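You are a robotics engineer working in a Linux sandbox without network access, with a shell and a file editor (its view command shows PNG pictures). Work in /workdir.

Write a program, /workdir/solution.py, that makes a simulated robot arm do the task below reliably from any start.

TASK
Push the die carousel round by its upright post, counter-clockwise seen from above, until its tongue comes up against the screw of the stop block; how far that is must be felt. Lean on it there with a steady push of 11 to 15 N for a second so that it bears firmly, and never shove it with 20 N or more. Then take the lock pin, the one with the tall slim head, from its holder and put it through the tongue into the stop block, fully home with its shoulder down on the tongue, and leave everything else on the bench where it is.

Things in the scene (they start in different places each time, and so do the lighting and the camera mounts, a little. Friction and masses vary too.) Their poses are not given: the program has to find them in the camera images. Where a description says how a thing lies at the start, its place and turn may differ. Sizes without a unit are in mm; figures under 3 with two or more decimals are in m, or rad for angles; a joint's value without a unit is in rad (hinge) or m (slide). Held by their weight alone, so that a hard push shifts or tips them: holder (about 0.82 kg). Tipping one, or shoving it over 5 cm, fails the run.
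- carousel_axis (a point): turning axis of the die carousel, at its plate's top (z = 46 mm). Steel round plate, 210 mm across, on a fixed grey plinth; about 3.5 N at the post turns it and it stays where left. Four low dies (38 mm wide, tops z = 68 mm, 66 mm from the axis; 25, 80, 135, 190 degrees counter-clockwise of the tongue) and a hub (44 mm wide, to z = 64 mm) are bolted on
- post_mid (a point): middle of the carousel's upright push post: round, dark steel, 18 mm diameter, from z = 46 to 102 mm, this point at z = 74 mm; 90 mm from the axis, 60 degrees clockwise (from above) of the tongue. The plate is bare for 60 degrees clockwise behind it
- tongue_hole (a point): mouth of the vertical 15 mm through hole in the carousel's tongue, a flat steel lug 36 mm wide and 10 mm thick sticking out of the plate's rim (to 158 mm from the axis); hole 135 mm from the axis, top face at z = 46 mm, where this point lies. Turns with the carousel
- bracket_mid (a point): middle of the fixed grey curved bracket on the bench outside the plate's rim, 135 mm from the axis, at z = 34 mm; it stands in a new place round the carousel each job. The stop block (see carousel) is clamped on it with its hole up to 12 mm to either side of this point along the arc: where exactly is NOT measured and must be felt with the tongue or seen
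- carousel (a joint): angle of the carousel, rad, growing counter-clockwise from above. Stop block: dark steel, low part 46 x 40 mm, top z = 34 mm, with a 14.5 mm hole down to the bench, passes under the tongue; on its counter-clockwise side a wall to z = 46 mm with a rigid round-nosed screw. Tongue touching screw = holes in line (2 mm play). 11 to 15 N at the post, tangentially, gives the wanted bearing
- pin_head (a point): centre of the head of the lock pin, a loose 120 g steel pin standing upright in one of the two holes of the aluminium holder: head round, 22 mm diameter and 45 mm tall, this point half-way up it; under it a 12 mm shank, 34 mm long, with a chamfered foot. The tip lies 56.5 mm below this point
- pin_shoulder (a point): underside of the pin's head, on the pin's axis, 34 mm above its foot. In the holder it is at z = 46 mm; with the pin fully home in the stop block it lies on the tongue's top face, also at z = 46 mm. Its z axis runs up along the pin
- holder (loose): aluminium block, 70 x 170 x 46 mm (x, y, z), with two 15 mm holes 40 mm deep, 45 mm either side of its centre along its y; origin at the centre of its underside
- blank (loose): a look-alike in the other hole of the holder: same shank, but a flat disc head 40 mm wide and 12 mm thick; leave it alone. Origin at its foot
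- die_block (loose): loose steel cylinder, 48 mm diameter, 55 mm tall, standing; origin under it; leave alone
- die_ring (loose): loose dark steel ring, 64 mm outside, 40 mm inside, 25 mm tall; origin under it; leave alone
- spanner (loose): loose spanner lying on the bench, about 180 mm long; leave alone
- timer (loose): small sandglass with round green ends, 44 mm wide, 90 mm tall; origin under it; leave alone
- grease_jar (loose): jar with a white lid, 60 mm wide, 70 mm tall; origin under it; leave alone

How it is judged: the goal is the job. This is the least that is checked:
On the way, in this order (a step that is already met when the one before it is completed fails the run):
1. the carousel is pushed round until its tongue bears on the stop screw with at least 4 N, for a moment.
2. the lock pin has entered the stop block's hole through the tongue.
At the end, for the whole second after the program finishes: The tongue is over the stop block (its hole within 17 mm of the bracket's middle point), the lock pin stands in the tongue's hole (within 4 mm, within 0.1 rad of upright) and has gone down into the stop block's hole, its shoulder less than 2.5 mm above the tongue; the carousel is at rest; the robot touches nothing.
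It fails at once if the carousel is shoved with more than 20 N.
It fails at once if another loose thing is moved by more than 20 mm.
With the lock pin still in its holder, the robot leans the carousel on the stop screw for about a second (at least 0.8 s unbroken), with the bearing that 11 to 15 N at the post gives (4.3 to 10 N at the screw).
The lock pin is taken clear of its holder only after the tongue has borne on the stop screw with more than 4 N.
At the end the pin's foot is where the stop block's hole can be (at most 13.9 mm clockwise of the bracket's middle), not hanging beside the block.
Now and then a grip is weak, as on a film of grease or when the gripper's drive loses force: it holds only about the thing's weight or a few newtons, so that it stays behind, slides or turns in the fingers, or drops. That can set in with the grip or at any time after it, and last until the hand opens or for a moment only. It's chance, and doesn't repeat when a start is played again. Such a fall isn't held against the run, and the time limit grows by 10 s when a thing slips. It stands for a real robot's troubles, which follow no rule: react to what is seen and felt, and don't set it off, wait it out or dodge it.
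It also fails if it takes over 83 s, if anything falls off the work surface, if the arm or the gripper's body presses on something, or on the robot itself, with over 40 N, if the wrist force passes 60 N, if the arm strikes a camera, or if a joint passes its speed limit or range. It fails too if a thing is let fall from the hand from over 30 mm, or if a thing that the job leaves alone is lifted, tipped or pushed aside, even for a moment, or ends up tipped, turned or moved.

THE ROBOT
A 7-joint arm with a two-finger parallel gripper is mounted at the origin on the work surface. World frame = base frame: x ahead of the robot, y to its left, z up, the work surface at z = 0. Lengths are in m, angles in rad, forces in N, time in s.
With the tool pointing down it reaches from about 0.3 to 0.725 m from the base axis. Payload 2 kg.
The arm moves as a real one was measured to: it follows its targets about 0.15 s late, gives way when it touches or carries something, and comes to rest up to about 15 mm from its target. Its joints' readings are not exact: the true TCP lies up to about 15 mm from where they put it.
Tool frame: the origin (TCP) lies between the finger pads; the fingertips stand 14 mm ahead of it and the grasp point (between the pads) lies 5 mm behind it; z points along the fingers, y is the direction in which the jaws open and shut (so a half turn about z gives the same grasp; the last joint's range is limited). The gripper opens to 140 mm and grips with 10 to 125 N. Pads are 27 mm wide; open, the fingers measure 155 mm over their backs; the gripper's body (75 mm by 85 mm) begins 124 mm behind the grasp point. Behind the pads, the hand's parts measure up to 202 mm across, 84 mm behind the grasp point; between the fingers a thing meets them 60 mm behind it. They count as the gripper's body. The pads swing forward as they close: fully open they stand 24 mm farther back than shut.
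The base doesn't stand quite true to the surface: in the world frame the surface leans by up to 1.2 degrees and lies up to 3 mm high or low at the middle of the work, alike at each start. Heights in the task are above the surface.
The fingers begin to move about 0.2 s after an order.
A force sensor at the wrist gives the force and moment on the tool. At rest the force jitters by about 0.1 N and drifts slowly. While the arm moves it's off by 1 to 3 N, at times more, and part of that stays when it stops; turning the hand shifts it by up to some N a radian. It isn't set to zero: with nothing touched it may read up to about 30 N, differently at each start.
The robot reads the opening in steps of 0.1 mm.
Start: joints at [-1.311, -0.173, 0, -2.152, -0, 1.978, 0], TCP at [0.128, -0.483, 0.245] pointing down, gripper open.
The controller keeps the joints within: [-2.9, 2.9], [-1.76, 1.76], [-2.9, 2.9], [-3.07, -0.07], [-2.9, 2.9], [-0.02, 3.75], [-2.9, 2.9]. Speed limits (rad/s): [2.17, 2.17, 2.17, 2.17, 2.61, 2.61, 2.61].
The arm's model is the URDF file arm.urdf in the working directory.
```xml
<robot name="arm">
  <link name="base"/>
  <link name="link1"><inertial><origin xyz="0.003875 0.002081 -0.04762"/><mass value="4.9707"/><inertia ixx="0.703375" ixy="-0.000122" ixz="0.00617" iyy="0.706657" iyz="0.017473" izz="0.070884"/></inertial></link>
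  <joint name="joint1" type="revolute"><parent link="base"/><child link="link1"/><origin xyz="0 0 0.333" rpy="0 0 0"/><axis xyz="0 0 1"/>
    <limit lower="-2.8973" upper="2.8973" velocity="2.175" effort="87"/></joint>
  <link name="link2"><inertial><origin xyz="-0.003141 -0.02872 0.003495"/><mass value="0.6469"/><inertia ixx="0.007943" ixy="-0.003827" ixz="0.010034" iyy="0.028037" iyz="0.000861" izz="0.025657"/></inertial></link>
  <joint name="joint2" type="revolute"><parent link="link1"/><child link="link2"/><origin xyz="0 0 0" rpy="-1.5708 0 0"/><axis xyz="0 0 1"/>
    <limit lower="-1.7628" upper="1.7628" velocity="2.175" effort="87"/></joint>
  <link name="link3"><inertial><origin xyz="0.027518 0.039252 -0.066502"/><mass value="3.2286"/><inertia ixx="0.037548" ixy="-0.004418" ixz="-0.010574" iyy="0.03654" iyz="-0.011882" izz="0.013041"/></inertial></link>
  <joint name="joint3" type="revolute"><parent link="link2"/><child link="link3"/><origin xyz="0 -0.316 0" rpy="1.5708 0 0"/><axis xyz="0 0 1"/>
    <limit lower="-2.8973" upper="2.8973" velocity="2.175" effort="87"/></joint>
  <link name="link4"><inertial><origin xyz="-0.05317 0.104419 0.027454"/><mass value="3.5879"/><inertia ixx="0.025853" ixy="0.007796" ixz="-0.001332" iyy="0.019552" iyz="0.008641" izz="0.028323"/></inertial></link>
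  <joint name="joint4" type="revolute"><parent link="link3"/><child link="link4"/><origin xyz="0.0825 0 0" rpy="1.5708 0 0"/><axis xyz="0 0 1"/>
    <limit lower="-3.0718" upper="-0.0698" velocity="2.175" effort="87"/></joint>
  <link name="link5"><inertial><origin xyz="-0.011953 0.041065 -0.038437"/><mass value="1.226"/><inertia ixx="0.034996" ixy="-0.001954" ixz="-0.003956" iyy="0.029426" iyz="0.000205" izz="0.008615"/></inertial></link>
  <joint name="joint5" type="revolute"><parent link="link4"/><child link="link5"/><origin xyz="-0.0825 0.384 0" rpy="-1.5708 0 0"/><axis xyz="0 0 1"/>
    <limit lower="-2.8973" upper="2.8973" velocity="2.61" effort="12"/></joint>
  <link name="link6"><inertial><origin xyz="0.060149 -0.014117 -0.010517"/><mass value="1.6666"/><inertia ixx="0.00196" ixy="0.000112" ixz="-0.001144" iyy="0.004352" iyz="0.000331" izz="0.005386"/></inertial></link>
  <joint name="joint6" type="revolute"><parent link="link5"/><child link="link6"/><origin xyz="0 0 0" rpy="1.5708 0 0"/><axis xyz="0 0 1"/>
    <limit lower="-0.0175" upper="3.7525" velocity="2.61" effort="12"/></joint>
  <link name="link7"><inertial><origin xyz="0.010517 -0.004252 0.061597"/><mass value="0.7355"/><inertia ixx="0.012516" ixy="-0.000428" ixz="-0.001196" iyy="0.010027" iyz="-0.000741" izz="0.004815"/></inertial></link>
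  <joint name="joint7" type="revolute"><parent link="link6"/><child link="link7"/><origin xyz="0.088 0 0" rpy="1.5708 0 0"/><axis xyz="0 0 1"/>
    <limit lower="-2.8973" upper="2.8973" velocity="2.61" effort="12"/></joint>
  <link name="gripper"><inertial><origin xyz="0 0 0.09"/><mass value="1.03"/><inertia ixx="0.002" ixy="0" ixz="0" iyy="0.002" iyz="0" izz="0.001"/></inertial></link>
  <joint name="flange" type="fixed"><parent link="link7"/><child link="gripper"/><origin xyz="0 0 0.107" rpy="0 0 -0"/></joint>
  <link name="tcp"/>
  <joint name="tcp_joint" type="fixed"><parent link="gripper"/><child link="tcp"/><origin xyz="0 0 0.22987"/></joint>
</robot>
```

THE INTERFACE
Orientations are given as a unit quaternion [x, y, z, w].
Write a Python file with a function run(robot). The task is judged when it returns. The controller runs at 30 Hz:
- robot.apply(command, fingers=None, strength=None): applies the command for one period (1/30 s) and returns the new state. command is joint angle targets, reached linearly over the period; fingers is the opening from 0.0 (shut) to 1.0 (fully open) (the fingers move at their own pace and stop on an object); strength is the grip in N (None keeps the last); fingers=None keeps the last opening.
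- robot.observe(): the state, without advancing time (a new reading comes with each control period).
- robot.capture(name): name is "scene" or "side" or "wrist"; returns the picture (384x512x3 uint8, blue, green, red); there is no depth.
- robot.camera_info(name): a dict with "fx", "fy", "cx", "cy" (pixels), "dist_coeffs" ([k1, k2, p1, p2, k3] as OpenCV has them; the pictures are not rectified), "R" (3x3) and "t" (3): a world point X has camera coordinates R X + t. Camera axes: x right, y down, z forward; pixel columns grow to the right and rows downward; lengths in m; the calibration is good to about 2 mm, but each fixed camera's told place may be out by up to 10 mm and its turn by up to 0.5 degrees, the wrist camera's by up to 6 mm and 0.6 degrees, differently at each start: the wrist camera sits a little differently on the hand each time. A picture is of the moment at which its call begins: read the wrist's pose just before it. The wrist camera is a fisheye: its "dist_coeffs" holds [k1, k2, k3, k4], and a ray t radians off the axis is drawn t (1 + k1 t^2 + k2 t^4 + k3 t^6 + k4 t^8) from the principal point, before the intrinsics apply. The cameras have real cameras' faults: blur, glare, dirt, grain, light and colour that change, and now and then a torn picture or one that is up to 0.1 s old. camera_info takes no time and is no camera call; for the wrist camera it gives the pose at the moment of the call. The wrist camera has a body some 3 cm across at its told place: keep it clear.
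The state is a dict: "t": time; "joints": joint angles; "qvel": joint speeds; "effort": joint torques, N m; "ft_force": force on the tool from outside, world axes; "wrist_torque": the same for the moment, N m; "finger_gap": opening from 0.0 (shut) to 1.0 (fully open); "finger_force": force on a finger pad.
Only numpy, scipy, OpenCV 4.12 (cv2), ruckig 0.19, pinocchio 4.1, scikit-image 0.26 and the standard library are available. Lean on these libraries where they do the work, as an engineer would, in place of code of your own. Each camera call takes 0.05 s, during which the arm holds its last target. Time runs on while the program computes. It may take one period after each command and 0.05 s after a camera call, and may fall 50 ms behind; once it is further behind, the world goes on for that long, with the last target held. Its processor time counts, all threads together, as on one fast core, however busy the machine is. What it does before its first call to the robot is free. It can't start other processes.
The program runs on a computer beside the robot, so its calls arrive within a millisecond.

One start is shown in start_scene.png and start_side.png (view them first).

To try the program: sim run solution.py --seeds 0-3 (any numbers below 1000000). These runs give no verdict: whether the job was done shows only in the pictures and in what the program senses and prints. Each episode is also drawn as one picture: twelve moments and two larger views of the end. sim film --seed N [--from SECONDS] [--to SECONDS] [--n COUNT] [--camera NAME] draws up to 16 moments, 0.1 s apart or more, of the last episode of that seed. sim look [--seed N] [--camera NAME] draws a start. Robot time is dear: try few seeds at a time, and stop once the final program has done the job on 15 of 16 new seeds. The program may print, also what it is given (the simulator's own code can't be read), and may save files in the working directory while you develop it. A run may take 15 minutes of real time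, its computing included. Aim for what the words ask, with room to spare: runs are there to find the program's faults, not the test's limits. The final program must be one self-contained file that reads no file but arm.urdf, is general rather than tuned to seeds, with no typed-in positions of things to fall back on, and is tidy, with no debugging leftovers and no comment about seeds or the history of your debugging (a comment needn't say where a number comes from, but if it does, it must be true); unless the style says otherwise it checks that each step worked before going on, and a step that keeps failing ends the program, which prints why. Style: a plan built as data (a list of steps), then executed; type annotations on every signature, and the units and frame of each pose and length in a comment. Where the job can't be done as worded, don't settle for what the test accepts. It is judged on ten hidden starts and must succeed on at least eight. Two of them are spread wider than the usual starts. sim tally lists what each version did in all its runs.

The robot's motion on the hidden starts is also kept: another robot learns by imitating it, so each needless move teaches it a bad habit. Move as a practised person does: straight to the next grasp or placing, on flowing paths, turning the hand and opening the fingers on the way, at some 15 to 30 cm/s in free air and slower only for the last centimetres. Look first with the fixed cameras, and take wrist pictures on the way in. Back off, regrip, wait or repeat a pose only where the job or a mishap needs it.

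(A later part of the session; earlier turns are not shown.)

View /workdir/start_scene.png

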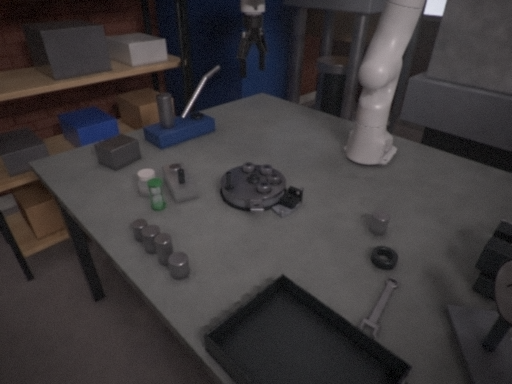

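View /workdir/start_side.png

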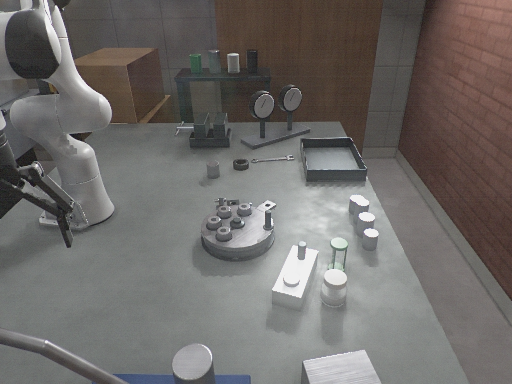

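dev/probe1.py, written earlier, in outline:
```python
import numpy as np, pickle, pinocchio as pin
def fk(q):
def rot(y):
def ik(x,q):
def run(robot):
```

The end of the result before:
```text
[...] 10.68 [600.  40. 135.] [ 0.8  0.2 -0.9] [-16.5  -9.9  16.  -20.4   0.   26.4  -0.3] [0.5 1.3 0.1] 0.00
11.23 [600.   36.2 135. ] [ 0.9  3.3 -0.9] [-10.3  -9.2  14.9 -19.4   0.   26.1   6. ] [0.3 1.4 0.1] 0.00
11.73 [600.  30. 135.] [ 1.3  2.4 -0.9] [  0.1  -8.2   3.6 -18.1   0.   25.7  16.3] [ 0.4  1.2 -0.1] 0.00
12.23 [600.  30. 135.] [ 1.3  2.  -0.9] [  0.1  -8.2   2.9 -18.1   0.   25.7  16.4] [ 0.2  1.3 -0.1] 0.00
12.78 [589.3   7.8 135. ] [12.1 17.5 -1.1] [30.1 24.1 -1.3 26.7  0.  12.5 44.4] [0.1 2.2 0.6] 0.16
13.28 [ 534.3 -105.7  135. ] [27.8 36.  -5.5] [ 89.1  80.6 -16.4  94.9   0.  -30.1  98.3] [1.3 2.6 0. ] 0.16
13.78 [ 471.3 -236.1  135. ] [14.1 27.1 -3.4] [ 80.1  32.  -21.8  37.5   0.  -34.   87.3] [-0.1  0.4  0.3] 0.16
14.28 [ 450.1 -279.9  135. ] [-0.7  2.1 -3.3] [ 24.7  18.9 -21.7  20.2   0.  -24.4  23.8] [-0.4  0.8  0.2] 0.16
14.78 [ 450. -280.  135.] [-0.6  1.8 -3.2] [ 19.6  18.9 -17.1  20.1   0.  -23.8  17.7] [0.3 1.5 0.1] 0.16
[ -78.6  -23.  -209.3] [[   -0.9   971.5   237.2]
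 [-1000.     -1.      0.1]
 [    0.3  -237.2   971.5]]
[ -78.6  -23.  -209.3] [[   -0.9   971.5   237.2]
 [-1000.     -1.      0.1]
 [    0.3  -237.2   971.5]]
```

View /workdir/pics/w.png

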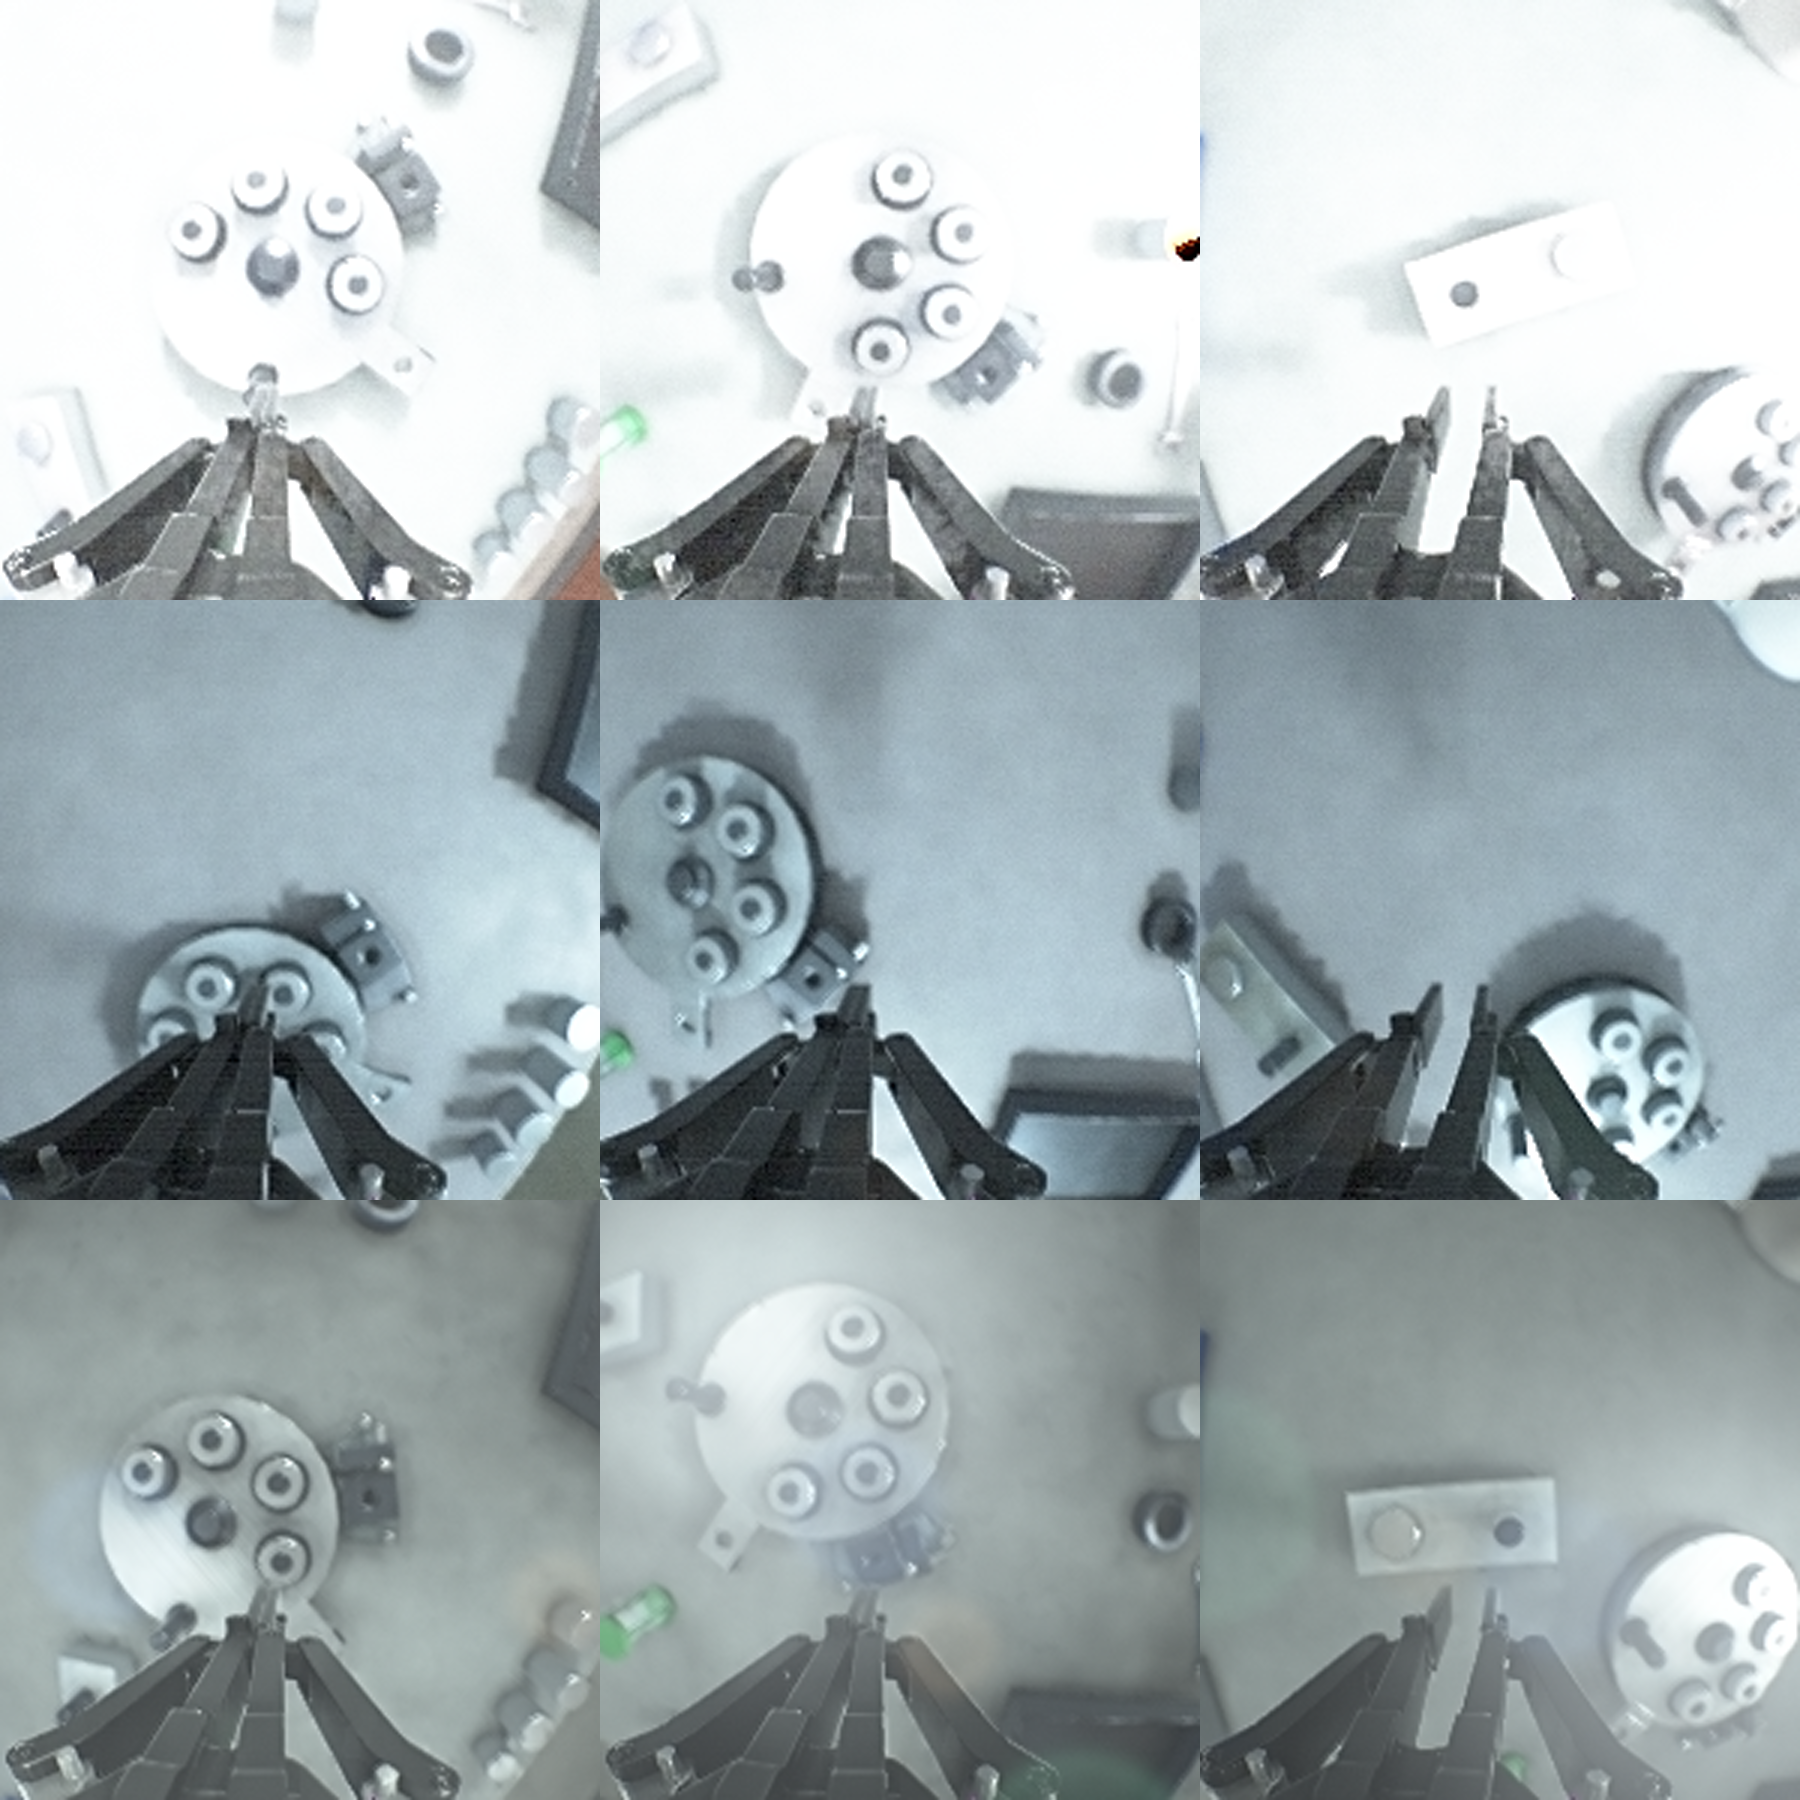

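```bash
cd /workdir; cat > dev/an2.py <<'E'
import sys;sys.path.insert(0,'dev')
from probe1 import *
np.set_printoptions(precision=2,suppress=True,linewidth=200)
d=pickle.load(open(f'data/p1_0.pkl','rb'));L=d['log']
for lag in (0,.25,.5,.75,1,1.5):
  A=[];b=[]
  for k in range(3,len(L)):
    if L[k][2]['t']-L[k-3][2]['t']>.11: continue
    s=L[k][2];q=s['joints'];i=int(lag);f=lag-i;qt=L[k-i][1]*(1-f)+L[k-i-1][1]*f
    J=pin.computeFrameJacobian(M,D,q,F,pin.LOCAL_WORLD_ALIGNED);Jf=pin.computeFrameJacobian(M,D,q,M.getFrameId('gripper'),pin.LOCAL_WORLD_ALIGNED);e=qt-q;v=s['qvel']
    A.append(np.c_[np.diag(e),-np.diag(v),np.eye(7),Jf[:3].T@Jf[:3]@e,J[3:].T@J[3:]@e,-Jf[:3].T@Jf[:3]@v,-J[3:].T@J[3:]@v,J[:3].T@J[:3]@e]);b.append(s['effort']-pin.rnea(M,D,q,v,0*v))
  A=np.vstack(A);b=np.hstack(b);x=np.linalg.lstsq(A,b,rcond=None)[0];print(lag,x[:7],x[7:14],x[14:21],x[21:],(A@x-b).reshape(-1,7).std(0))
for k in range(1,len(L)-1,6):
    s=L[k][2];a=(L[k+1][2]['qvel']-L[k-1][2]['qvel'])/(L[k+1][2]['t']-L[k-1][2]['t'])
    print('%.2f'%s['t'],s['qvel']*10,s['effort']-pin.rnea(M,D,s['joints'],s['qvel'],a))
E
python3 dev/an2.py
```

```text
0 [  40.44   47.09   45.22   26.55 -567.87   22.44    7.41] [ 7.86  9.03 -6.57  6.09 -2.85  2.5   1.23] [ 0.03 -0.19  0.07  0.28 -0.01  0.07  0.03] [345.51  10.94  32.52   2.04  14.32] [0.34 0.22 0.27 0.19 0.04 0.13 0.1 ]
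0.25 [  40.77   45.73   45.63   26.9  -476.25   22.6     7.89] [ 7.63  8.69 -5.25  6.18 -2.93  2.43  1.28] [ 0.03 -0.16  0.07  0.25 -0.01  0.06  0.03] [383.53  11.54  33.88   2.07  13.03] [0.32 0.2  0.25 0.17 0.04 0.12 0.09]
0.5 [  40.98   43.89   46.1    27.12 -380.68   22.78    8.36] [ 7.38  8.32 -3.83  6.27 -3.    2.36  1.32] [ 0.02 -0.13  0.07  0.22 -0.01  0.06  0.04] [427.87  12.2   35.3    2.11  11.37] [0.29 0.17 0.23 0.15 0.03 0.1  0.08]
0.75 [  41.04   41.51   46.66   27.17 -280.22   23.      8.79] [ 7.11  7.92 -2.33  6.35 -3.07  2.29  1.34] [ 0.02 -0.1   0.07  0.18 -0.01  0.05  0.04] [479.67  12.93  36.76   2.15   9.27] [0.26 0.14 0.21 0.13 0.03 0.09 0.07]
1 [  40.92   38.53   47.35   27.   -173.8    23.27    9.17] [ 6.82  7.5  -0.75  6.41 -3.12  2.23  1.35] [ 0.02 -0.05  0.07  0.14 -0.    0.04  0.04] [540.14  13.72  38.19   2.19   6.66] [0.23 0.12 0.19 0.1  0.02 0.07 0.05]
1.5 [40.38 32.76 48.72 26.   38.58 24.02  9.7 ] [ 6.2   6.81  2.88  6.36 -2.81  2.07  1.3 ] [0.03 0.03 0.07 0.06 0.   0.02 0.04] [659.63  15.    37.98   2.18   1.02] [0.15 0.07 0.13 0.07 0.01 0.03 0.03]
0.37 [ 0.03  0.02  0.   -0.03  0.   -0.01 -0.01] [ 0.11 -0.18  0.09  0.02  0.03  0.01  0.04]
0.57 [ 0.01  0.01  0.12 -0.06  0.01 -0.01  0.01] [ 0.86 -0.05  0.55 -0.23  0.14  0.02  0.12]
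0.77 [ 1.79 -0.01  0.34 -0.57  0.01  0.01  1.4 ] [ 1.22 -0.27  0.72 -0.26  0.4   0.41  0.41]
0.97 [ 4.14  0.02  0.46 -1.22 -0.01  0.84  3.72] [ 1.55  0.07  1.05 -0.36  0.53  0.94  0.4 ]
1.22 [ 4.57  0.51  0.02 -0.94  0.01  1.66  3.98] [ 1.54  0.49  0.83 -0.38  0.57  0.9   0.41]
1.42 [7.21 2.35 0.43 0.   0.02 2.61 6.3 ] [1.36 0.38 0.95 0.35 0.61 0.97 0.36]
1.62 [ 6.4   3.47  0.02  1.48 -0.01  2.29  5.45] [1.09 0.42 0.67 1.34 0.41 0.94 0.34]
1.87 [ 2.85  3.17 -0.03  2.52 -0.01  0.5   2.54] [ 0.9   0.03 -0.55  1.29  0.2   0.98  0.33]
2.07 [3.12 3.11 0.01 2.81 0.03 0.32 2.54] [ 1.11  0.22 -0.36  1.2   0.23  0.97  0.37]
2.27 [ 1.4   1.98 -0.18  1.85 -0.   -0.    1.07] [ 0.8   0.16 -0.84  1.06  0.07  0.87  0.33]
2.47 [ 0.07  0.31 -0.25  0.42  0.01  0.01  0.01] [ 0.86  0.08 -0.81  1.12  0.07  0.61  0.35]
2.67 [ 0.    0.04  0.    0.02  0.01 -0.02  0.01] [ 0.93 -0.33 -0.76  1.19  0.08  0.55  0.34]
2.87 [ 0.03 -0.01  0.    0.   -0.01 -0.   -0.01] [ 0.96 -0.21 -0.72  1.1   0.09  0.53  0.34]
3.07 [-0.   -0.01 -0.02 -0.02  0.02  0.   -0.02] [ 0.9  -0.26 -0.76  1.13  0.08  0.54  0.34]
3.32 [ 0.04 -0.01 -0.    0.01  0.01 -0.01 -0.  ] [ 0.98 -0.24 -0.71  1.06  0.1   0.53  0.35]
3.52 [ 0.94 -0.    0.   -0.01  0.01  0.03  0.89] [ 1.12 -0.52 -0.33 -0.08  0.19  0.33  0.4 ]
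3.72 [ 3.02  0.01 -0.   -0.73 -0.03  0.02  2.79] [ 1.54 -2.65  0.67 -0.44  0.31  0.57  0.41]
3.97 [ 3.5  -1.09  0.02 -1.56 -0.01  0.14  3.56] [ 1.56 -3.12  0.82 -0.38  0.35  0.96  0.42]
4.17 [ 5.85 -1.08  0.25 -1.8   0.02  0.74  5.78] [ 1.6  -2.88  1.33 -0.28  0.4   0.97  0.37]
4.42 [ 4.63 -0.04  0.08 -0.47  0.02  0.58  4.7 ] [ 0.41 -2.93  0.06 -0.17  0.17  1.    0.27]
4.62 [ 2.55  0.01 -0.02 -0.02  0.01  0.16  2.82] [ 1.38 -1.74  0.06 -0.21  0.23  0.99  0.38]
4.82 [ 2.06  0.01  0.01  0.02 -0.01  0.12  2.07] [ 0.87 -1.05 -0.38  0.09  0.13  1.04  0.34]
5.02 [ 0.    0.   -0.2   0.01  0.01 -0.    0.05] [ 0.83 -0.74 -0.86  0.02  0.06  1.01  0.35]
5.22 [-0.01 -0.   -0.05 -0.03  0.01  0.01  0.03] [ 0.8  -0.8  -0.65  0.07  0.09  1.01  0.31]
5.42 [ 0.01  0.01  0.02 -0.01 -0.    0.01 -0.01] [ 1.07 -0.73 -0.43  0.05  0.1   1.02  0.33]
5.62 [-0.01  0.01  0.01  0.01 -0.    0.01  0.01] [ 0.99 -0.8  -0.51  0.07  0.1   1.02  0.32]
5.87 [-0.01  0.01  0.01 -0.02 -0.01 -0.01  0.03] [ 1.17 -0.69 -0.32  0.01  0.09  1.02  0.31]
6.07 [ 0.17 -0.    0.   -0.02 -0.02  0.03  0.  ] [ 1.1  -0.71 -0.33  0.22 -0.04  1.02 -0.1 ]
6.27 [ 0.46  0.   -0.    0.01  0.01  0.11 -2.02] [ 1.12 -0.33 -0.18  0.53 -0.16  1.01 -0.44]
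6.47 [ 0.7   0.01 -0.02  0.04 -0.    0.14 -4.51] [ 1.19  0.18 -0.05  1.24 -0.14  1.02 -0.45]
6.67 [ 0.99  0.5   0.02  0.7  -0.   -0.01 -6.63] [ 1.28  0.14  0.14  1.28 -0.1   0.96 -0.45]
6.87 [ 1.14  0.88  0.01  1.07  0.02 -0.03 -8.24] [ 1.18  0.26  0.09  1.2  -0.09  0.8  -0.45]
7.07 [ 1.23  0.99  0.    1.23  0.02  0.01 -9.08] [ 1.13  0.2   0.07  1.22 -0.09  0.55 -0.43]
7.27 [ 1.12  0.98  0.    1.24 -0.01  0.01 -9.  ] [ 1.27  0.13  0.19  1.25 -0.08  0.29 -0.42]
7.47 [ 0.95  0.92  0.01  1.18  0.01  0.02 -8.03] [ 1.18  0.35  0.06  1.08 -0.1   0.   -0.39]
7.67 [ 0.69  0.73 -0.    0.92 -0.01  0.02 -6.32] [ 1.09  0.29 -0.12  1.1  -0.12 -0.24 -0.37]
7.87 [ 0.4   0.51  0.02  0.64  0.01 -0.01 -4.19] [ 1.13  0.23 -0.14  1.14 -0.12 -0.42 -0.35]
8.07 [ 0.15  0.22 -0.02  0.29  0.01  0.02 -2.05] [ 1.09  0.16 -0.27  1.15 -0.14 -0.54 -0.35]
8.27 [-0.    0.03 -0.03  0.05  0.01  0.01 -0.55] [ 1.1   0.22 -0.31  1.13 -0.17 -0.58 -0.36]
8.47 [-0.01  0.01 -0.01 -0.01 -0.   -0.01 -0.07] [ 0.98  0.18 -0.42  1.16 -0.18 -0.58 -0.37]
8.67 [-0.02  0.   -0.01 -0.    0.    0.   -0.03] [ 1.05  0.42 -0.35  0.99 -0.18 -0.6  -0.36]
8.87 [-0.   -0.02 -0.01 -0.   -0.01 -0.01 -0.01] [ 1.08  0.28 -0.32  1.04 -0.18 -0.6  -0.38]
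9.07 [-0.01 -0.01 -0.    0.    0.01 -0.01 -0.01] [ 1.08  0.29 -0.31  1.06 -0.17 -0.59 -0.37]
9.32 [ 0.01  0.02 -0.   -0.01 -0.01 -0.    0.  ] [ 0.94  0.3  -0.44  1.05 -0.18 -0.58 -0.38]
9.52 [ 0.04 -0.   -0.    0.02 -0.02 -0.   -0.01] [ 1.08  0.22 -0.33  1.11 -0.16 -0.58 -0.36]
9.72 [ 0.24 -0.    0.01 -0.01 -0.01  0.02 -0.  ] [ 1.13  0.37 -0.25  1.08 -0.1  -0.61 -0.23]
9.92 [ 0.3   0.03 -0.01  0.02 -0.01 -0.01  0.01] [ 1.11  0.29 -0.22  1.11 -0.05 -0.6  -0.07]
10.12 [ 0.19  0.05  0.01  0.04 -0.01 -0.02  0.01] [ 1.22  0.37 -0.17  1.05 -0.02 -0.61  0.04]
10.32 [ 0.01  0.03 -0.02  0.04 -0.01  0.02  0.01] [ 1.14  0.26 -0.3   1.11 -0.02 -0.62  0.03]
10.52 [ 0.01  0.01 -0.   -0.   -0.01 -0.    0.01] [ 0.97  0.32 -0.46  1.09 -0.03 -0.61  0.03]
10.72 [ 0.01 -0.01  0.01 -0.    0.01  0.01  0.01] [ 1.05  0.23 -0.39  1.18 -0.02 -0.59  0.04]
10.97 [-0.02 -0.01  0.    0.    0.02 -0.    0.  ] [ 0.92  0.15 -0.49  1.19 -0.03 -0.6   0.03]
11.17 [ 0.01 -0.01 -0.1  -0.01  0.   -0.01  0.02] [ 0.51  0.34 -0.72  1.04 -0.06 -0.62 -0.01]
11.37 [ 0.01 -0.02 -0.3  -0.    0.01 -0.02 -0.01] [ 0.03  0.37 -0.66  0.95 -0.13 -0.63 -0.16]
11.57 [ 0.   -0.01 -0.24 -0.01  0.04 -0.02  0.03] [-0.41  0.19 -0.64  0.96 -0.16 -0.64 -0.29]
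11.77 [ 0.01 -0.01 -0.07  0.01  0.02 -0.   -0.02] [-0.57  0.25 -0.61  0.93 -0.17 -0.64 -0.33]
11.97 [ 0.02 -0.   -0.01 -0.02  0.02 -0.01 -0.01] [-0.68  0.17 -0.72  0.96 -0.17 -0.62 -0.32]
12.17 [ 0.02  0.   -0.01  0.01 -0.    0.    0.  ] [-0.65  0.24 -0.7   0.93 -0.17 -0.63 -0.32]
12.42 [ 0.01 -0.   -0.01  0.01  0.    0.    0.01] [-0.44  0.25 -0.52  0.88 -0.17 -0.64 -0.32]
12.62 [-0.04 -0.   -0.17 -0.01 -0.    0.   -0.09] [-0.88  0.16 -0.69  0.47 -0.22 -0.7  -0.39]
12.82 [-1.18  0.01 -0.28 -0.31  0.01 -0.01 -1.32] [-1.09 -1.79 -0.76 -0.5  -0.27 -0.79 -0.4 ]
13.02 [-2.86 -1.12 -0.35 -1.93  0.03  0.   -3.  ] [-1.46 -3.25 -1.08 -0.51 -0.33 -0.38 -0.39]
13.22 [-4.47 -2.8  -0.29 -3.32  0.02 -0.03 -4.54] [-1.48 -3.06 -1.14 -0.42 -0.36  0.03 -0.38]
13.42 [-5.58 -2.61 -0.21 -3.13  0.   -0.   -5.64] [-1.41 -2.8  -1.16 -0.39 -0.4   0.6  -0.38]
13.62 [-5.79 -1.56 -0.04 -1.96 -0.01  0.38 -5.81] [-1.43 -2.84 -1.21 -0.3  -0.39  0.86 -0.35]
13.82 [-4.89 -0.5  -0.02 -0.69  0.02  0.34 -4.96] [-1.07 -2.78 -0.66 -0.27 -0.34  0.86 -0.35]
14.02 [-3.11  0.02 -0.01 -0.   -0.01  0.13 -3.32] [-0.92 -2.53  0.01 -0.16 -0.24  0.86 -0.34]
14.22 [-1.23 -0.   -0.   -0.01  0.    0.06 -1.44] [-0.81 -2.22  0.72  0.04 -0.16  0.85 -0.34]
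14.42 [-0.08 -0.02  0.17  0.03 -0.    0.02 -0.12] [-0.95 -2.3   0.75  0.13 -0.15  0.87 -0.36]
14.62 [-0.   -0.    0.06 -0.01  0.02  0.01 -0.02] [-0.94 -2.29  0.7   0.15 -0.16  0.87 -0.36]
14.82 [-0.01  0.    0.01 -0.01 -0.    0.01  0.01] [-1.   -2.21  0.64  0.04 -0.16  0.85 -0.36]
15.02 [-0.    0.01 -0.01  0.01  0.    0.    0.  ] [-1.06 -2.33  0.6   0.16 -0.16  0.86 -0.37]
```

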